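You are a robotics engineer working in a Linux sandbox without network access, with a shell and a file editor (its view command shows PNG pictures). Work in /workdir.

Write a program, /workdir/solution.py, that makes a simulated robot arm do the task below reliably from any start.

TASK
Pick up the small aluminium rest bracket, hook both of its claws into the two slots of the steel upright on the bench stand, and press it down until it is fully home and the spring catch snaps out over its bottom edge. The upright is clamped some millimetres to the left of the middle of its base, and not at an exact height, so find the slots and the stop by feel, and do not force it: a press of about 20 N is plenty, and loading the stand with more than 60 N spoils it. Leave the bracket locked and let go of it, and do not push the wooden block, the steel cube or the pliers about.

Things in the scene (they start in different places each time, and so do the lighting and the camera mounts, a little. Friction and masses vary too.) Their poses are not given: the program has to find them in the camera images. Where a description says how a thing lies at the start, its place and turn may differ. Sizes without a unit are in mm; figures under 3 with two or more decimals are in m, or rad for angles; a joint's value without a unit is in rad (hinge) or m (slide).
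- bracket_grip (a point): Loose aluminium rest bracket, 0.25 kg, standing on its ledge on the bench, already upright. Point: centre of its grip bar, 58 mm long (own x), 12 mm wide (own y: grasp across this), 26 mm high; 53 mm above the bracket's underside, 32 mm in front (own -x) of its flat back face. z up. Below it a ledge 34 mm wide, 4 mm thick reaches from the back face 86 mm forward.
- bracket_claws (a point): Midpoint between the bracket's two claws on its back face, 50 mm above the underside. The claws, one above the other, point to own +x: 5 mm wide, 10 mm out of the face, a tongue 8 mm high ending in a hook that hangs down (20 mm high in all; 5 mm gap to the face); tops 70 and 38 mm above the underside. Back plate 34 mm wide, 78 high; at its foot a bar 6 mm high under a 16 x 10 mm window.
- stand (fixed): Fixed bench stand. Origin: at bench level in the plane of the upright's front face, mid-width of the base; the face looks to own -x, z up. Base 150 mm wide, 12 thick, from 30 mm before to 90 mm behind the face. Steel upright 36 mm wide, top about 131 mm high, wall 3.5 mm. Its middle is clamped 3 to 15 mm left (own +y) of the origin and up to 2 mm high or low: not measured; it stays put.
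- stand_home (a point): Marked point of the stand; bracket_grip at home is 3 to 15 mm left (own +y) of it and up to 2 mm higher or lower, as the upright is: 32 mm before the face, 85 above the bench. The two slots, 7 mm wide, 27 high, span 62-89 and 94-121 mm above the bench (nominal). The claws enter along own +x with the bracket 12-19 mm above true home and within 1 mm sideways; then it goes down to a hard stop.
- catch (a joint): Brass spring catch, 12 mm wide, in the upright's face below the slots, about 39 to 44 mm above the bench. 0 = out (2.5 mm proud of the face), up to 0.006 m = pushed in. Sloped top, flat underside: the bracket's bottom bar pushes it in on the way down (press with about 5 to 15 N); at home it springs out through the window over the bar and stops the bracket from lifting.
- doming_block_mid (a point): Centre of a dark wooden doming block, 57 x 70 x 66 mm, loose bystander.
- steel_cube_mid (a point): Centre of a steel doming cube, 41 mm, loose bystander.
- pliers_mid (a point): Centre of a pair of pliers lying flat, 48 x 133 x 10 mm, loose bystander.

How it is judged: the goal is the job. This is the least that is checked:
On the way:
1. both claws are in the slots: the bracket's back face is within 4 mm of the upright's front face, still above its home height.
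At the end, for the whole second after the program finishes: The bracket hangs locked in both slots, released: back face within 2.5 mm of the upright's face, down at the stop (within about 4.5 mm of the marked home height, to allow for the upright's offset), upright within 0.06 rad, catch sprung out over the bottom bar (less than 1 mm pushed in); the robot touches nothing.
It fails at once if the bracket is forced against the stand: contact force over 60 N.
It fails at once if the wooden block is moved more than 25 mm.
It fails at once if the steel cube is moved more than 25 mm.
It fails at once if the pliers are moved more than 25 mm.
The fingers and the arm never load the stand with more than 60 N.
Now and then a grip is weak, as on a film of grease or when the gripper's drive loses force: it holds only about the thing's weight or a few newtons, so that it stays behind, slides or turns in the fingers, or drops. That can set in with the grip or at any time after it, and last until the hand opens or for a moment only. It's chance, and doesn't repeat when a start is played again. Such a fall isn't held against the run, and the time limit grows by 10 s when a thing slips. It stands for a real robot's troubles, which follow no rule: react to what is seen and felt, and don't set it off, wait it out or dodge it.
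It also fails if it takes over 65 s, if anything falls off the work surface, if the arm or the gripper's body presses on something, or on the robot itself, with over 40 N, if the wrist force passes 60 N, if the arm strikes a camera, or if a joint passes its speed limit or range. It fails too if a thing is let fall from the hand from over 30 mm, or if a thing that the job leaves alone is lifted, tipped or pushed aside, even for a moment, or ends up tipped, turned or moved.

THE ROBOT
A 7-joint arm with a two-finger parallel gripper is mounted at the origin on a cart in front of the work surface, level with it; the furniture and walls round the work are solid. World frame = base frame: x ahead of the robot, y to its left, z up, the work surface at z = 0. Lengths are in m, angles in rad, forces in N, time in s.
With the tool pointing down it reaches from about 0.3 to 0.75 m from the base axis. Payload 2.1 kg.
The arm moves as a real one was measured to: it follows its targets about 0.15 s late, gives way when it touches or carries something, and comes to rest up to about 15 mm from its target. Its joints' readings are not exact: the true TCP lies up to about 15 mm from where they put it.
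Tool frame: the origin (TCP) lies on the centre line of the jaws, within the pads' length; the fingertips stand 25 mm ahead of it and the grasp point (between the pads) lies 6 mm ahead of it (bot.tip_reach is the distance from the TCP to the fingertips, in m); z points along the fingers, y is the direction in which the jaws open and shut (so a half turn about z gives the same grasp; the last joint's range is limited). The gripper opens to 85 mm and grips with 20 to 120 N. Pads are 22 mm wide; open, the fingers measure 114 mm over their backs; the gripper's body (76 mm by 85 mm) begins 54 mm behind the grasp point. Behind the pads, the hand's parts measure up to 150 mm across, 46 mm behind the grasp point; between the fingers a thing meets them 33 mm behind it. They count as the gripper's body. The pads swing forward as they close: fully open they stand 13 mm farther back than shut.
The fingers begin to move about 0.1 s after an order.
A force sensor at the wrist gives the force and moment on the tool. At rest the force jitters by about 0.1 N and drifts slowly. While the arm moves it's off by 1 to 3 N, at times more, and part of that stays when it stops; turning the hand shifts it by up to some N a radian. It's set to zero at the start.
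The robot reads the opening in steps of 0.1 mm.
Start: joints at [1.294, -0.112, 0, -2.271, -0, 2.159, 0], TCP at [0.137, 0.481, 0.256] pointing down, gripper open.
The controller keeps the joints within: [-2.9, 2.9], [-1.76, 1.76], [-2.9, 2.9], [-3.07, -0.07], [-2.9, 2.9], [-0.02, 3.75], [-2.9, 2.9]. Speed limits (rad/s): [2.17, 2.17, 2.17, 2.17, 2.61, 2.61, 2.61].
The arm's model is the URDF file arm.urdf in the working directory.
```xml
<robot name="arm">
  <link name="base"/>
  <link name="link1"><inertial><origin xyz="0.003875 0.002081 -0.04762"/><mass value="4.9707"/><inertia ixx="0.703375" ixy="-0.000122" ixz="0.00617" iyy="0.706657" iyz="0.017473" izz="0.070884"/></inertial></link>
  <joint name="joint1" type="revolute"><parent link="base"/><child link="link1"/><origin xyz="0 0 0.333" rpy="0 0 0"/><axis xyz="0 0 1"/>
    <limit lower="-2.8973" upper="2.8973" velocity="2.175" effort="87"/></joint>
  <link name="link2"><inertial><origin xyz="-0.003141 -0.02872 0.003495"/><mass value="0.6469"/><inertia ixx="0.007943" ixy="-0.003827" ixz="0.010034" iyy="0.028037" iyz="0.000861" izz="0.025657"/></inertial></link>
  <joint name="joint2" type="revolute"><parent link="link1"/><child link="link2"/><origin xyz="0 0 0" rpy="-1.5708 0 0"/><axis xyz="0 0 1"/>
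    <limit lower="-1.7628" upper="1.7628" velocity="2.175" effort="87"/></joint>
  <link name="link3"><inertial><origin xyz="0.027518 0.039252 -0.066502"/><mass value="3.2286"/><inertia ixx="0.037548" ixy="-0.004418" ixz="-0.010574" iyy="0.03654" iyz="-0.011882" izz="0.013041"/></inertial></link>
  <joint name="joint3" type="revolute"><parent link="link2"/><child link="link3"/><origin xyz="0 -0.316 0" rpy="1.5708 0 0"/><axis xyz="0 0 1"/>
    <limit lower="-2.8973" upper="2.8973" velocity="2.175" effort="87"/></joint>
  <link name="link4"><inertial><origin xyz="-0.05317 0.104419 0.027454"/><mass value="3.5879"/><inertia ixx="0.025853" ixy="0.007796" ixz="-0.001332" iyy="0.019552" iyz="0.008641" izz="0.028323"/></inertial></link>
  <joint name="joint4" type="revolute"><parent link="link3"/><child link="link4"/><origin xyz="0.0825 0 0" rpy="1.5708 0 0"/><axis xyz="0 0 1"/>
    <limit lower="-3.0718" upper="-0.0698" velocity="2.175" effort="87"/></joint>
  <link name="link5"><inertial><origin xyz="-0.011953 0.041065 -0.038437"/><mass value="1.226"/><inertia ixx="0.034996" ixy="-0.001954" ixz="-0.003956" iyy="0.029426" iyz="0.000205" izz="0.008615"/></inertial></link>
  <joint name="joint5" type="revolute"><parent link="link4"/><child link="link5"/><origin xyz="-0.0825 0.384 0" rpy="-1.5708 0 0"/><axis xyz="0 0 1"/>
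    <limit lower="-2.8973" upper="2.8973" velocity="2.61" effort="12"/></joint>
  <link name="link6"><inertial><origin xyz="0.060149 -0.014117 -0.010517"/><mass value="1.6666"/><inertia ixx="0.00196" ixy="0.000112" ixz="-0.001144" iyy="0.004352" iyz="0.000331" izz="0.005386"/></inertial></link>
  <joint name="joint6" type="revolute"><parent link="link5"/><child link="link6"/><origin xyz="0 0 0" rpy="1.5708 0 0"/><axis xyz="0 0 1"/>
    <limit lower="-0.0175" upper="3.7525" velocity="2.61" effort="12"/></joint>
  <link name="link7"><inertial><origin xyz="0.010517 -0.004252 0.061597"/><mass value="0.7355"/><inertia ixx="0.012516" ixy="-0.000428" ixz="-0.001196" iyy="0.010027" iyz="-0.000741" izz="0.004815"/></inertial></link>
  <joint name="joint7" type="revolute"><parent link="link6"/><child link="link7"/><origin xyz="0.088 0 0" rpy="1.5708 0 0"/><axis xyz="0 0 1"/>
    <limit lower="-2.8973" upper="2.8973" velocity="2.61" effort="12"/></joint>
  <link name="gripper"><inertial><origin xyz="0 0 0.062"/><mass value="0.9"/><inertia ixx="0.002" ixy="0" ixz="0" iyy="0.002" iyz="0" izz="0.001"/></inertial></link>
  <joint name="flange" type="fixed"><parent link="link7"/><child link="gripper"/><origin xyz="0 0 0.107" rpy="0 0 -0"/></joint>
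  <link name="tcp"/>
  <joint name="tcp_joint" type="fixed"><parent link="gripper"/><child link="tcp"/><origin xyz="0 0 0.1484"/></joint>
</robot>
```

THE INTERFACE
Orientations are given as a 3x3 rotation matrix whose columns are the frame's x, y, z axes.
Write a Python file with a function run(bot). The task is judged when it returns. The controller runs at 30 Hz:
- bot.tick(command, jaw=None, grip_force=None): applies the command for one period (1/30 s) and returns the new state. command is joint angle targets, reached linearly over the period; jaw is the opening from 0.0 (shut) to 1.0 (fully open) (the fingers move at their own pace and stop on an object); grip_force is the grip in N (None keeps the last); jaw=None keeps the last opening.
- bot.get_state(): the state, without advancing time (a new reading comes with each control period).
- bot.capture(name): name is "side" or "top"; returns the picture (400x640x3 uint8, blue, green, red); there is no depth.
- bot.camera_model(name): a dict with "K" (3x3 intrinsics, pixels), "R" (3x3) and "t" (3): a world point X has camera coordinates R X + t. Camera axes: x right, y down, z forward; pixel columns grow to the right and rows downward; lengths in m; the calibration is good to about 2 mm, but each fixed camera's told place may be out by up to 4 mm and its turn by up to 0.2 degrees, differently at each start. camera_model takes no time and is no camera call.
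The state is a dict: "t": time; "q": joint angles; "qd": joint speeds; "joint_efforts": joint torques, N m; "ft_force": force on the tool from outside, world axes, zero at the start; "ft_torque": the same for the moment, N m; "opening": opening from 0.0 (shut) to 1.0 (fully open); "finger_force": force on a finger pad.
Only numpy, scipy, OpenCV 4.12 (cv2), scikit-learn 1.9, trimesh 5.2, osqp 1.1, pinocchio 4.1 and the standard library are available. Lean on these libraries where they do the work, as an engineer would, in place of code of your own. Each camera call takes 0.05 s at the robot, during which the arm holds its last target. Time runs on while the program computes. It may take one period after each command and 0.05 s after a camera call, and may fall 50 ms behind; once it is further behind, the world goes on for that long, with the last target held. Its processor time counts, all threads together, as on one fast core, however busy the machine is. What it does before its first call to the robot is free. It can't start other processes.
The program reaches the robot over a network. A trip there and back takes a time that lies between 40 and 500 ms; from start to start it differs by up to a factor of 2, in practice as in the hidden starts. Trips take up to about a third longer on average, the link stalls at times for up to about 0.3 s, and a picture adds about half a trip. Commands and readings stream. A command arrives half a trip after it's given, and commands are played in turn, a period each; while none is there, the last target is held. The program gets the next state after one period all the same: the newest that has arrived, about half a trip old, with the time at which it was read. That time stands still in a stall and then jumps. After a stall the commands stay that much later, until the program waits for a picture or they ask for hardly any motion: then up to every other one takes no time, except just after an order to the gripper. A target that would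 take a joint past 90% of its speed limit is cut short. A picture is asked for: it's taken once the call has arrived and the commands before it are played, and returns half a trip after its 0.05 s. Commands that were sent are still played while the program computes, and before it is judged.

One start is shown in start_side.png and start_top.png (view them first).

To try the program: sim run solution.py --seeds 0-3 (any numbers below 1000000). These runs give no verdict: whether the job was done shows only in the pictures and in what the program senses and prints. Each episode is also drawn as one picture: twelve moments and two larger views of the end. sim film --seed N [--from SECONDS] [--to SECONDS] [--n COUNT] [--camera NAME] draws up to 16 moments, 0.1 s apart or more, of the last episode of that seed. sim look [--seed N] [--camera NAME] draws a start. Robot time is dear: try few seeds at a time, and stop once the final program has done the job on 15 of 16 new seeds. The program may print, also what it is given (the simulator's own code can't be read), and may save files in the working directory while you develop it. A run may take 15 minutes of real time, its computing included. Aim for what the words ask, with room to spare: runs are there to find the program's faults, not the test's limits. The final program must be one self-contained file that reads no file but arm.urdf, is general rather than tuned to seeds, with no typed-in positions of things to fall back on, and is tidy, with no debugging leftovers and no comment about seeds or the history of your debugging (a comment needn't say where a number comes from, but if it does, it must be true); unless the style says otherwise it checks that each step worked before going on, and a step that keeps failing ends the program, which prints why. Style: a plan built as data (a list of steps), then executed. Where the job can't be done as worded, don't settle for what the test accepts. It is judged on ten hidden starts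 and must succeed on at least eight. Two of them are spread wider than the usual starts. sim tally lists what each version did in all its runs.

View /workdir/start_side.png

View /workdir/start_top.png

```bash
cd /workdir; ls -la; sim --help; sim run --help; sim look --help; sim film --help; nproc; python3 -V
```

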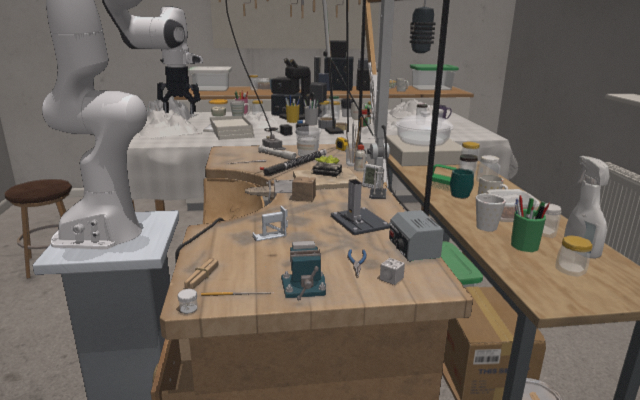

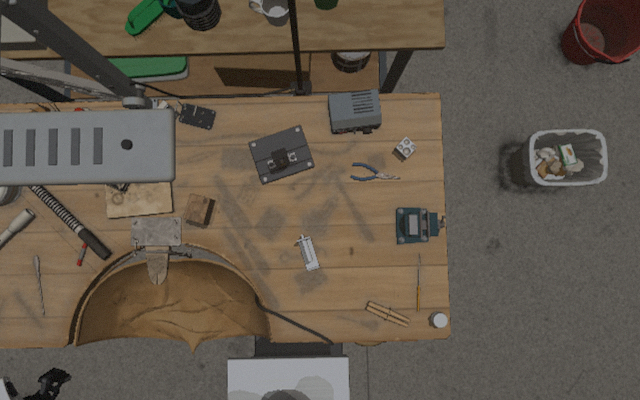

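```text
total 796
drwxr-xr-x  3 agent agent   4096 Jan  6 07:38 .
drwxr-xr-x 23 root  root    4096 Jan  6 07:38 ..
-rw-r--r--  1 agent agent   3563 Jan  1  1970 arm.urdf
drwxr-xr-x  2 agent agent   4096 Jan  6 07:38 pics
-rw-r--r--  1 agent agent 371168 Jan  1  1970 start_side.png
-rw-r--r--  1 agent agent 425929 Jan  1  1970 start_top.png
usage: sim [-h] {run,look,film,tally} ...

positional arguments:
  {run,look,film,tally}

options:
  -h, --help            show this help message and exit
usage: sim run [-h] [--seeds SEEDS] [--film] program

positional arguments:
  program

options:
  -h, --help     show this help message and exit
  --seeds SEEDS
  --film
usage: sim look [-h] [--seed SEED] [--camera CAMERA]

options:
  -h, --help       show this help message and exit
  --seed SEED
  --camera CAMERA
usage: sim film [-h] [--seed SEED] [--from START] [--to STOP] [--n N]
                [--camera CAMERA]

options:
  -h, --help       show this help message and exit
  --seed SEED
  --from START
  --to STOP
  --n N
  --camera CAMERA
4
Python 3.13.15
```

```bash
cd /workdir; cat arm.urdf | head -5; for s in 0 1 2 3; do sim look --seed $s; done; ls -la pics; sim tally; python3 -c "
import cv2
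a=cv2.imread('start_top.png');b=cv2.imread('start_side.png')
import numpy as np
cv2.imwrite('pics/z_top.png',cv2.resize(a[100:300,200:400],None,fx=5,fy=5,interpolation=cv2.INTER_CUBIC))
cv2.imwrite('pics/z_side.png',cv2.resize(b[160:280,230:430],None,fx=6,fy=6,interpolation=cv2.INTER_CUBIC))"
```

View /workdir/pics/z_top.png

View /workdir/pics/z_side.png

```text
<robot name="arm">
  <link name="base"/>
  <link name="link1"><inertial><origin xyz="0.003875 0.002081 -0.04762"/><mass value="4.9707"/><inertia ixx="0.703375" ixy="-0.000122" ixz="0.00617" iyy="0.706657" iyz="0.017473" izz="0.070884"/></inertial></link>
  <joint name="joint1" type="revolute"><parent link="base"/><child link="link1"/><origin xyz="0 0 0.333" rpy="0 0 0"/><axis xyz="0 0 1"/>
    <limit lower="-2.8973" upper="2.8973" velocity="2.175" effort="87"/></joint>
picture: /workdir/pics/look_1.png
picture: /workdir/pics/look_2.png
picture: /workdir/pics/look_3.png
picture: /workdir/pics/look_4.png
total 1448
drwxr-xr-x 2 agent agent   4096 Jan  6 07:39 .
drwxr-xr-x 3 agent agent   4096 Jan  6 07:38 ..
-rw-r--r-- 1 agent agent 362191 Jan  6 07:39 look_1.png
-rw-r--r-- 1 agent agent 367538 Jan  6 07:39 look_2.png
-rw-r--r-- 1 agent agent 369594 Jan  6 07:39 look_3.png
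-rw-r--r-- 1 agent agent 367376 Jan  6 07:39 look_4.png
no runs yet
```

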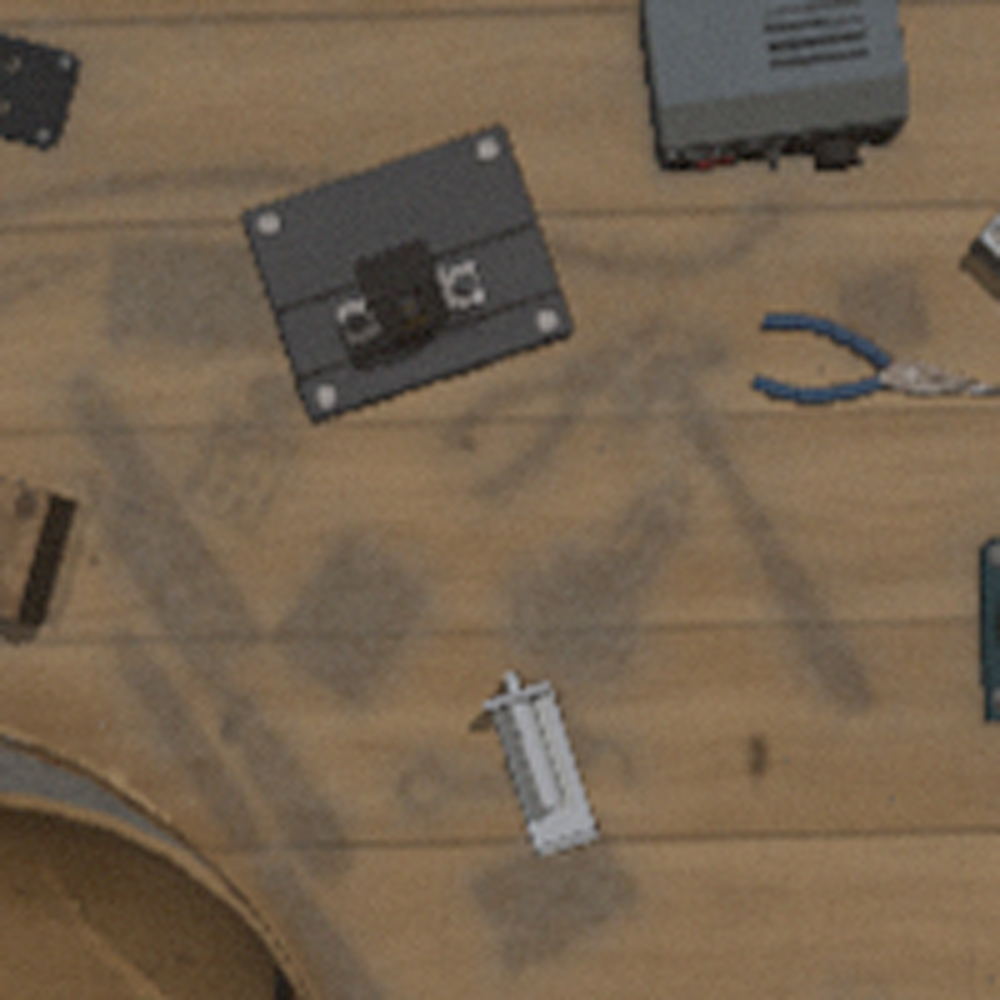

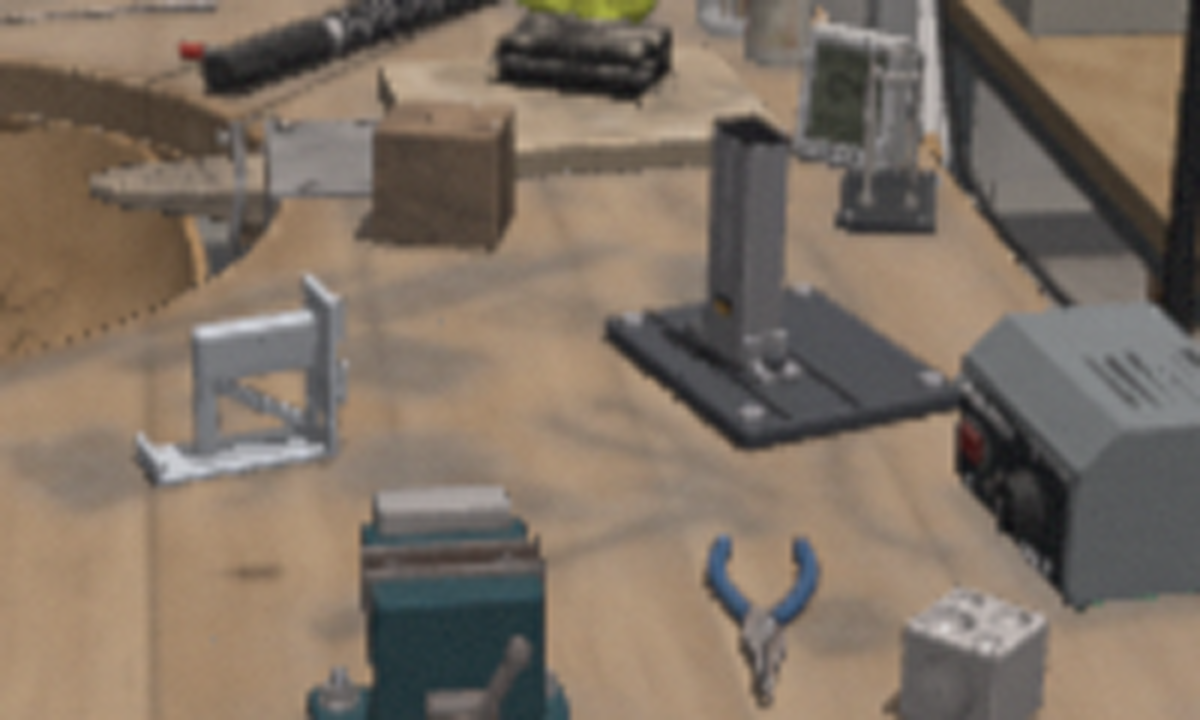

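```bash
cd /workdir; for s in 0 1 2 3 4 5 6 7 8 9 10 11; do sim look --seed $s --camera top; done; ls pics; python3 -c "
import cv2
print(cv2.imread('pics/look_1.png').shape,cv2.imread('pics/look_5.png').shape)"
```

```text
picture: /workdir/pics/look_5.png
picture: /workdir/pics/look_6.png
picture: /workdir/pics/look_7.png
picture: /workdir/pics/look_8.png
picture: /workdir/pics/look_9.png
picture: /workdir/pics/look_10.png
picture: /workdir/pics/look_11.png
picture: /workdir/pics/look_12.png
picture: /workdir/pics/look_13.png
picture: /workdir/pics/look_14.png
picture: /workdir/pics/look_15.png
picture: /workdir/pics/look_16.png
look_1.png
look_10.png
look_11.png
look_12.png
look_13.png
look_14.png
look_15.png
look_16.png
look_2.png
look_3.png
look_4.png
look_5.png
look_6.png
look_7.png
look_8.png
look_9.png
z_side.png
z_top.png
(400, 640, 3) (400, 640, 3)
```

```bash
cd /workdir; python3 -c "
import cv2,numpy as np
ims=[cv2.resize(cv2.imread(f'pics/look_{i}.png')[70:350,150:470],None,fx=1.5,fy=1.5,interpolation=cv2.INTER_CUBIC) for i in range(5,17)]
cv2.imwrite('pics/m.png',np.vstack([np.hstack(ims[i:i+4]) for i in (0,4,8)]))
ims=[cv2.resize(cv2.imread(f'pics/look_{i}.png')[130:330,170:490],None,fx=3,fy=3,interpolation=cv2.INTER_CUBIC) for i in range(1,5)]
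cv2.imwrite('pics/m2.png',np.vstack([np.hstack(ims[i:i+2]) for i in (0,2)]))
"
```

View /workdir/pics/m.png

View /workdir/pics/m2.png

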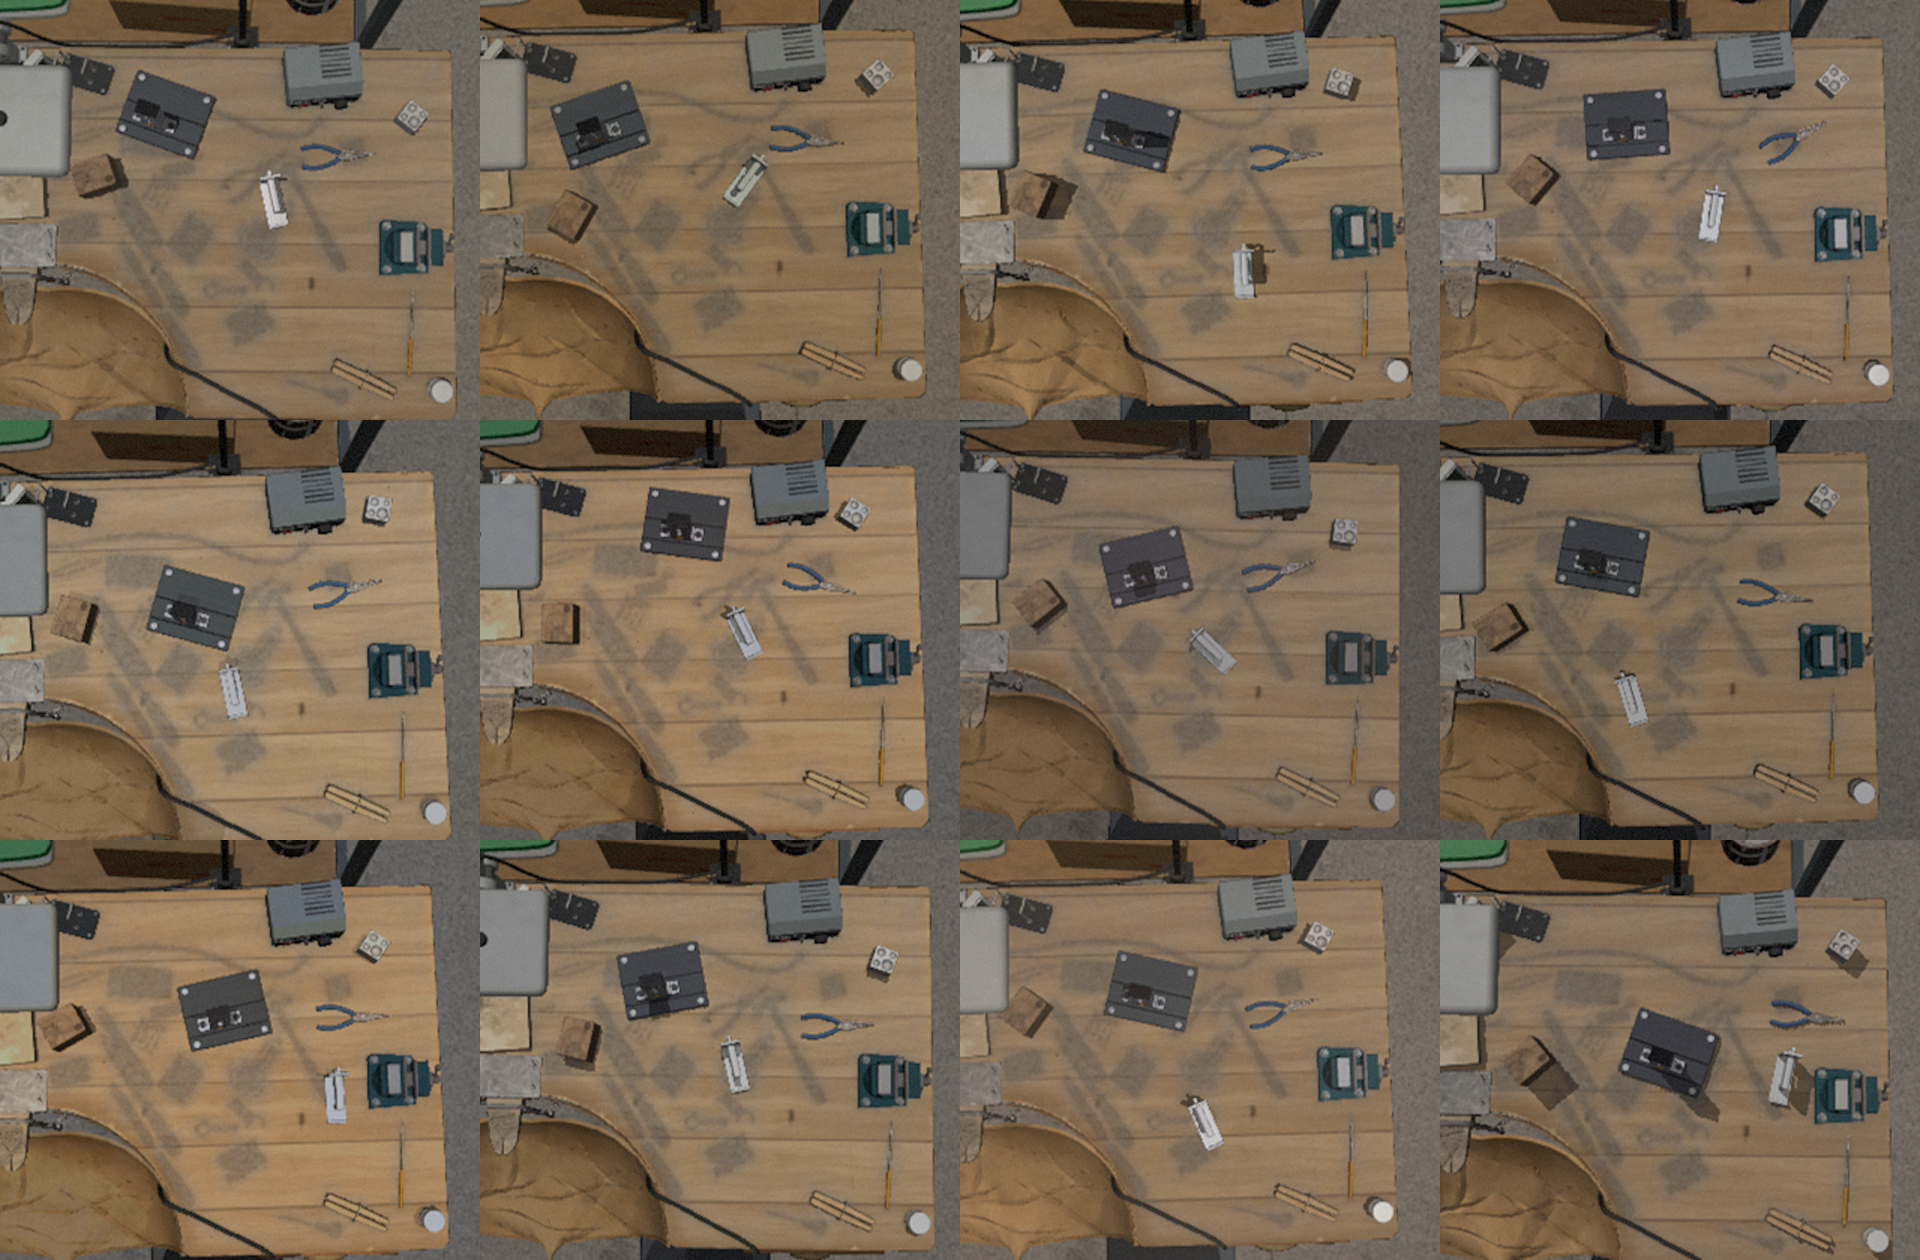

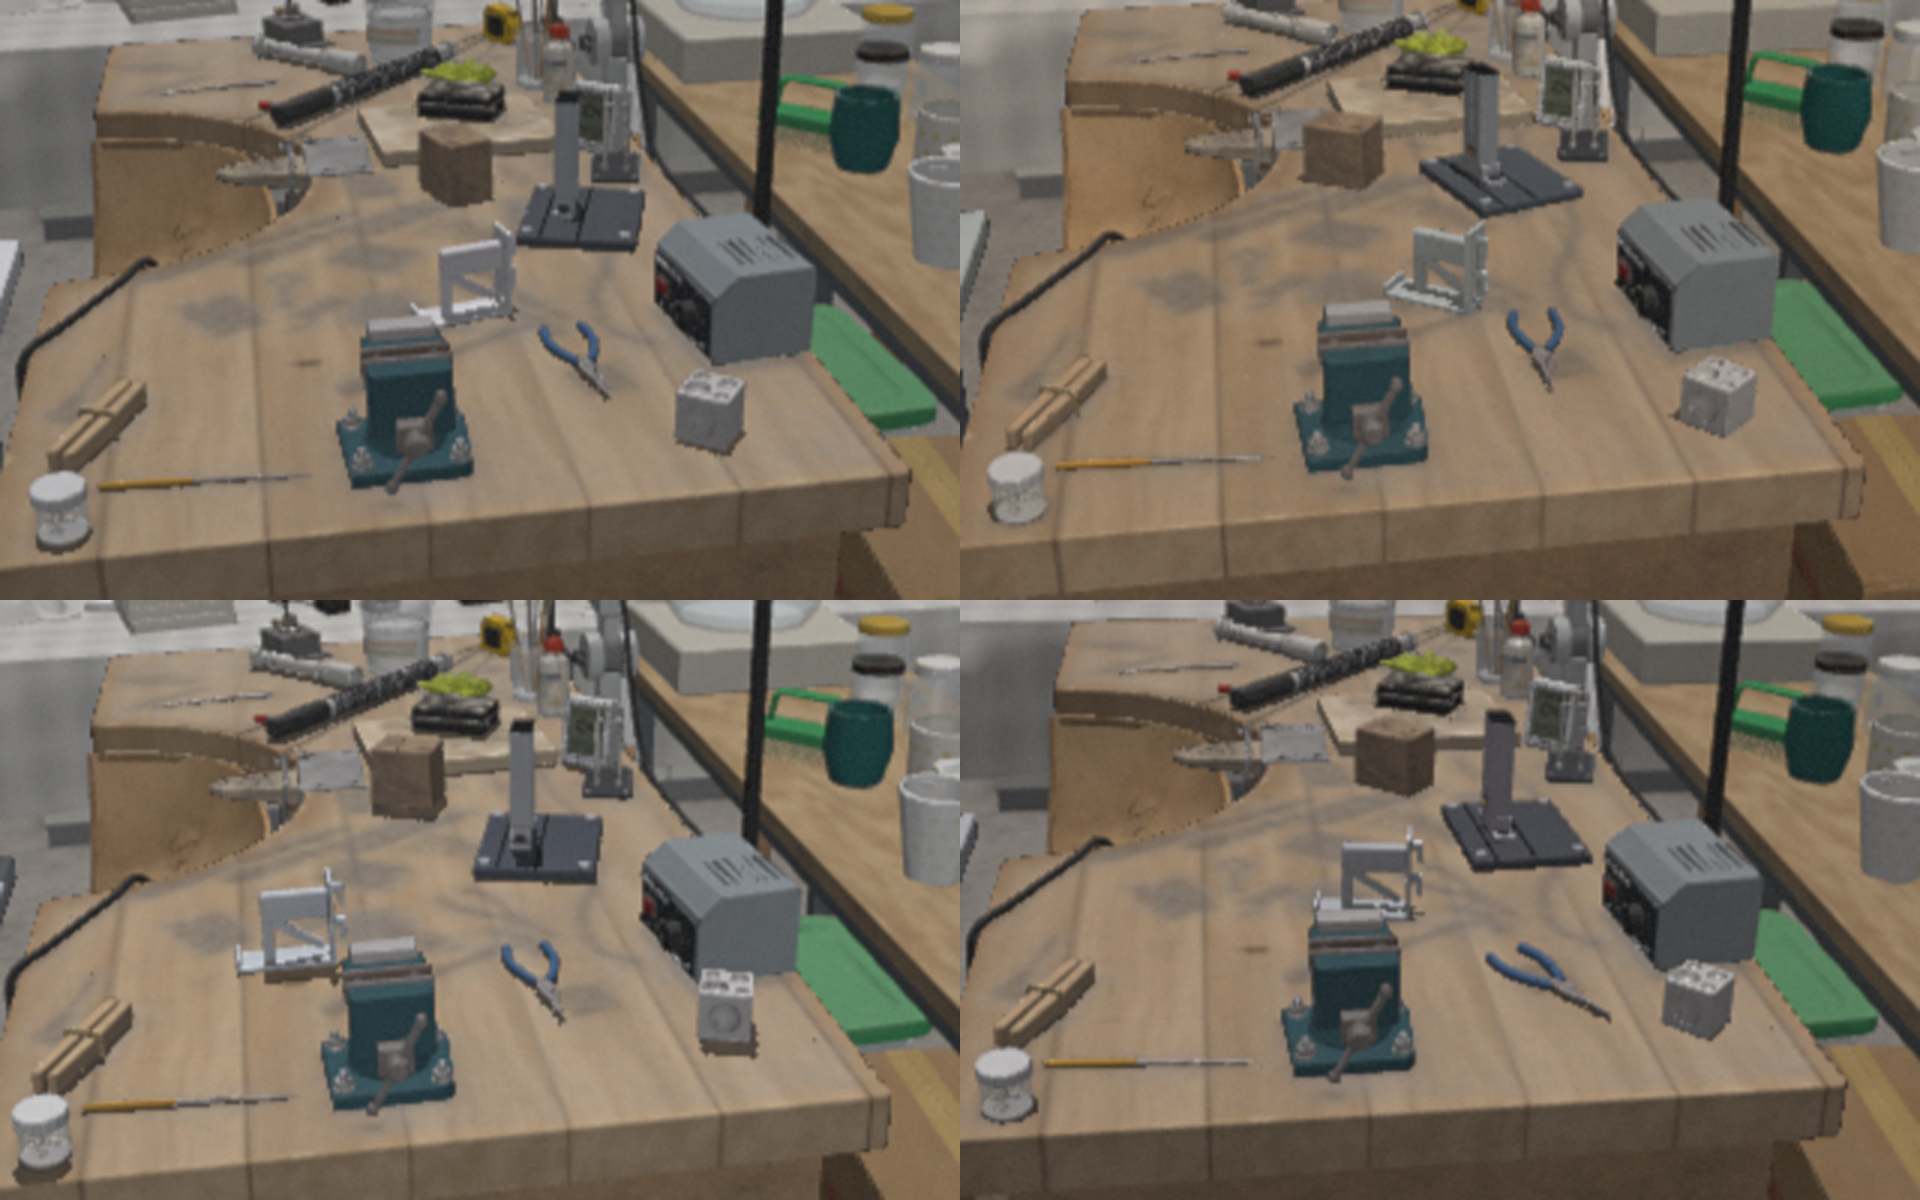

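```bash
cd /workdir; mkdir -p dev data; cat > dev/cap.py <<'E'
import numpy as np, pickle, time, os
def run(bot):
    s=bot.get_state(); print({k:np.round(v,4) for k,v in s.items()}, bot.tip_reach)
    d={'cam':{n:bot.camera_model(n) for n in('top','side')},'im':{'top':[],'side':[]}}
    ts=[]
    for n in('top','side','top','side'):
        d['im'][n].append(bot.capture(n)); ts.append(bot.get_state()['t'])
    for i in range(6): ts.append(bot.tick(s['q'])['t'])
    print(np.round(ts,3))
    for n,c in d['cam'].items(): print(n,np.round(-np.array(c['R']).T@c['t'],3),np.round(c['K'][0],1),np.round(c['R'][2],3))
    k=len([f for f in os.listdir('data') if f.startswith('cap')])
    pickle.dump(d,open(f'data/cap_{k}.pkl','wb')); print(k,[a for a in dir(bot) if a[0]!='_'])
E
time sim run dev/cap.py --seeds 0-0; ls data
```

```text
seed 0: ran (1.97 s)
  peaks (forces smoothed over 0.04 s; joint_speed as a share of its limit): {'wrist_N': 0.12, 'joint_speed': 0.0}
  printed:
    {'t': np.float64(0.0), 'q': array([ 1.294 , -0.1125,  0.    , -2.2735, -0.    ,  2.1593,  0.    ]), 'qd': array([-0.003 , -0.0009, -0.0026,  0.0001,  0.0014,  0.0045,  0.0005]), 'joint_efforts': array([-5.60000e-03, -2.65128e+01, -1.01500e-01,  2.28417e+01,
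            5.78000e-01,  2.56380e+00,  3.71000e-02]), 'ft_force': array([0., 0., 0.]), 'ft_torque': array([-0.0022, -0.0014, -0.0033]), 'finger_force': np.float64(0.0), 'opening': np.float64(1.0)} 0.025
    [0.092 0.208 0.317 0.425 0.458 0.492 0.525 0.558 0.592 0.625]
    top [ 0.482 -0.047  1.387] [518.1   0.  310.2] [ 0.085 -0.001 -0.996]
    side [ 0.394 -1.276  0.566] [484.1   0.  324.6] [ 0.139  0.918 -0.37 ]
    0 ['PlanningError', 'camera_model', 'capture', 'get_state', 'tick', 'tip_reach']
seed 0 drawn, picture: /workdir/pics/film_1_0.png
1 run
cap_0.pkl

real	0m13.998s
user	0m0.034s
sys	0m0.009s
```

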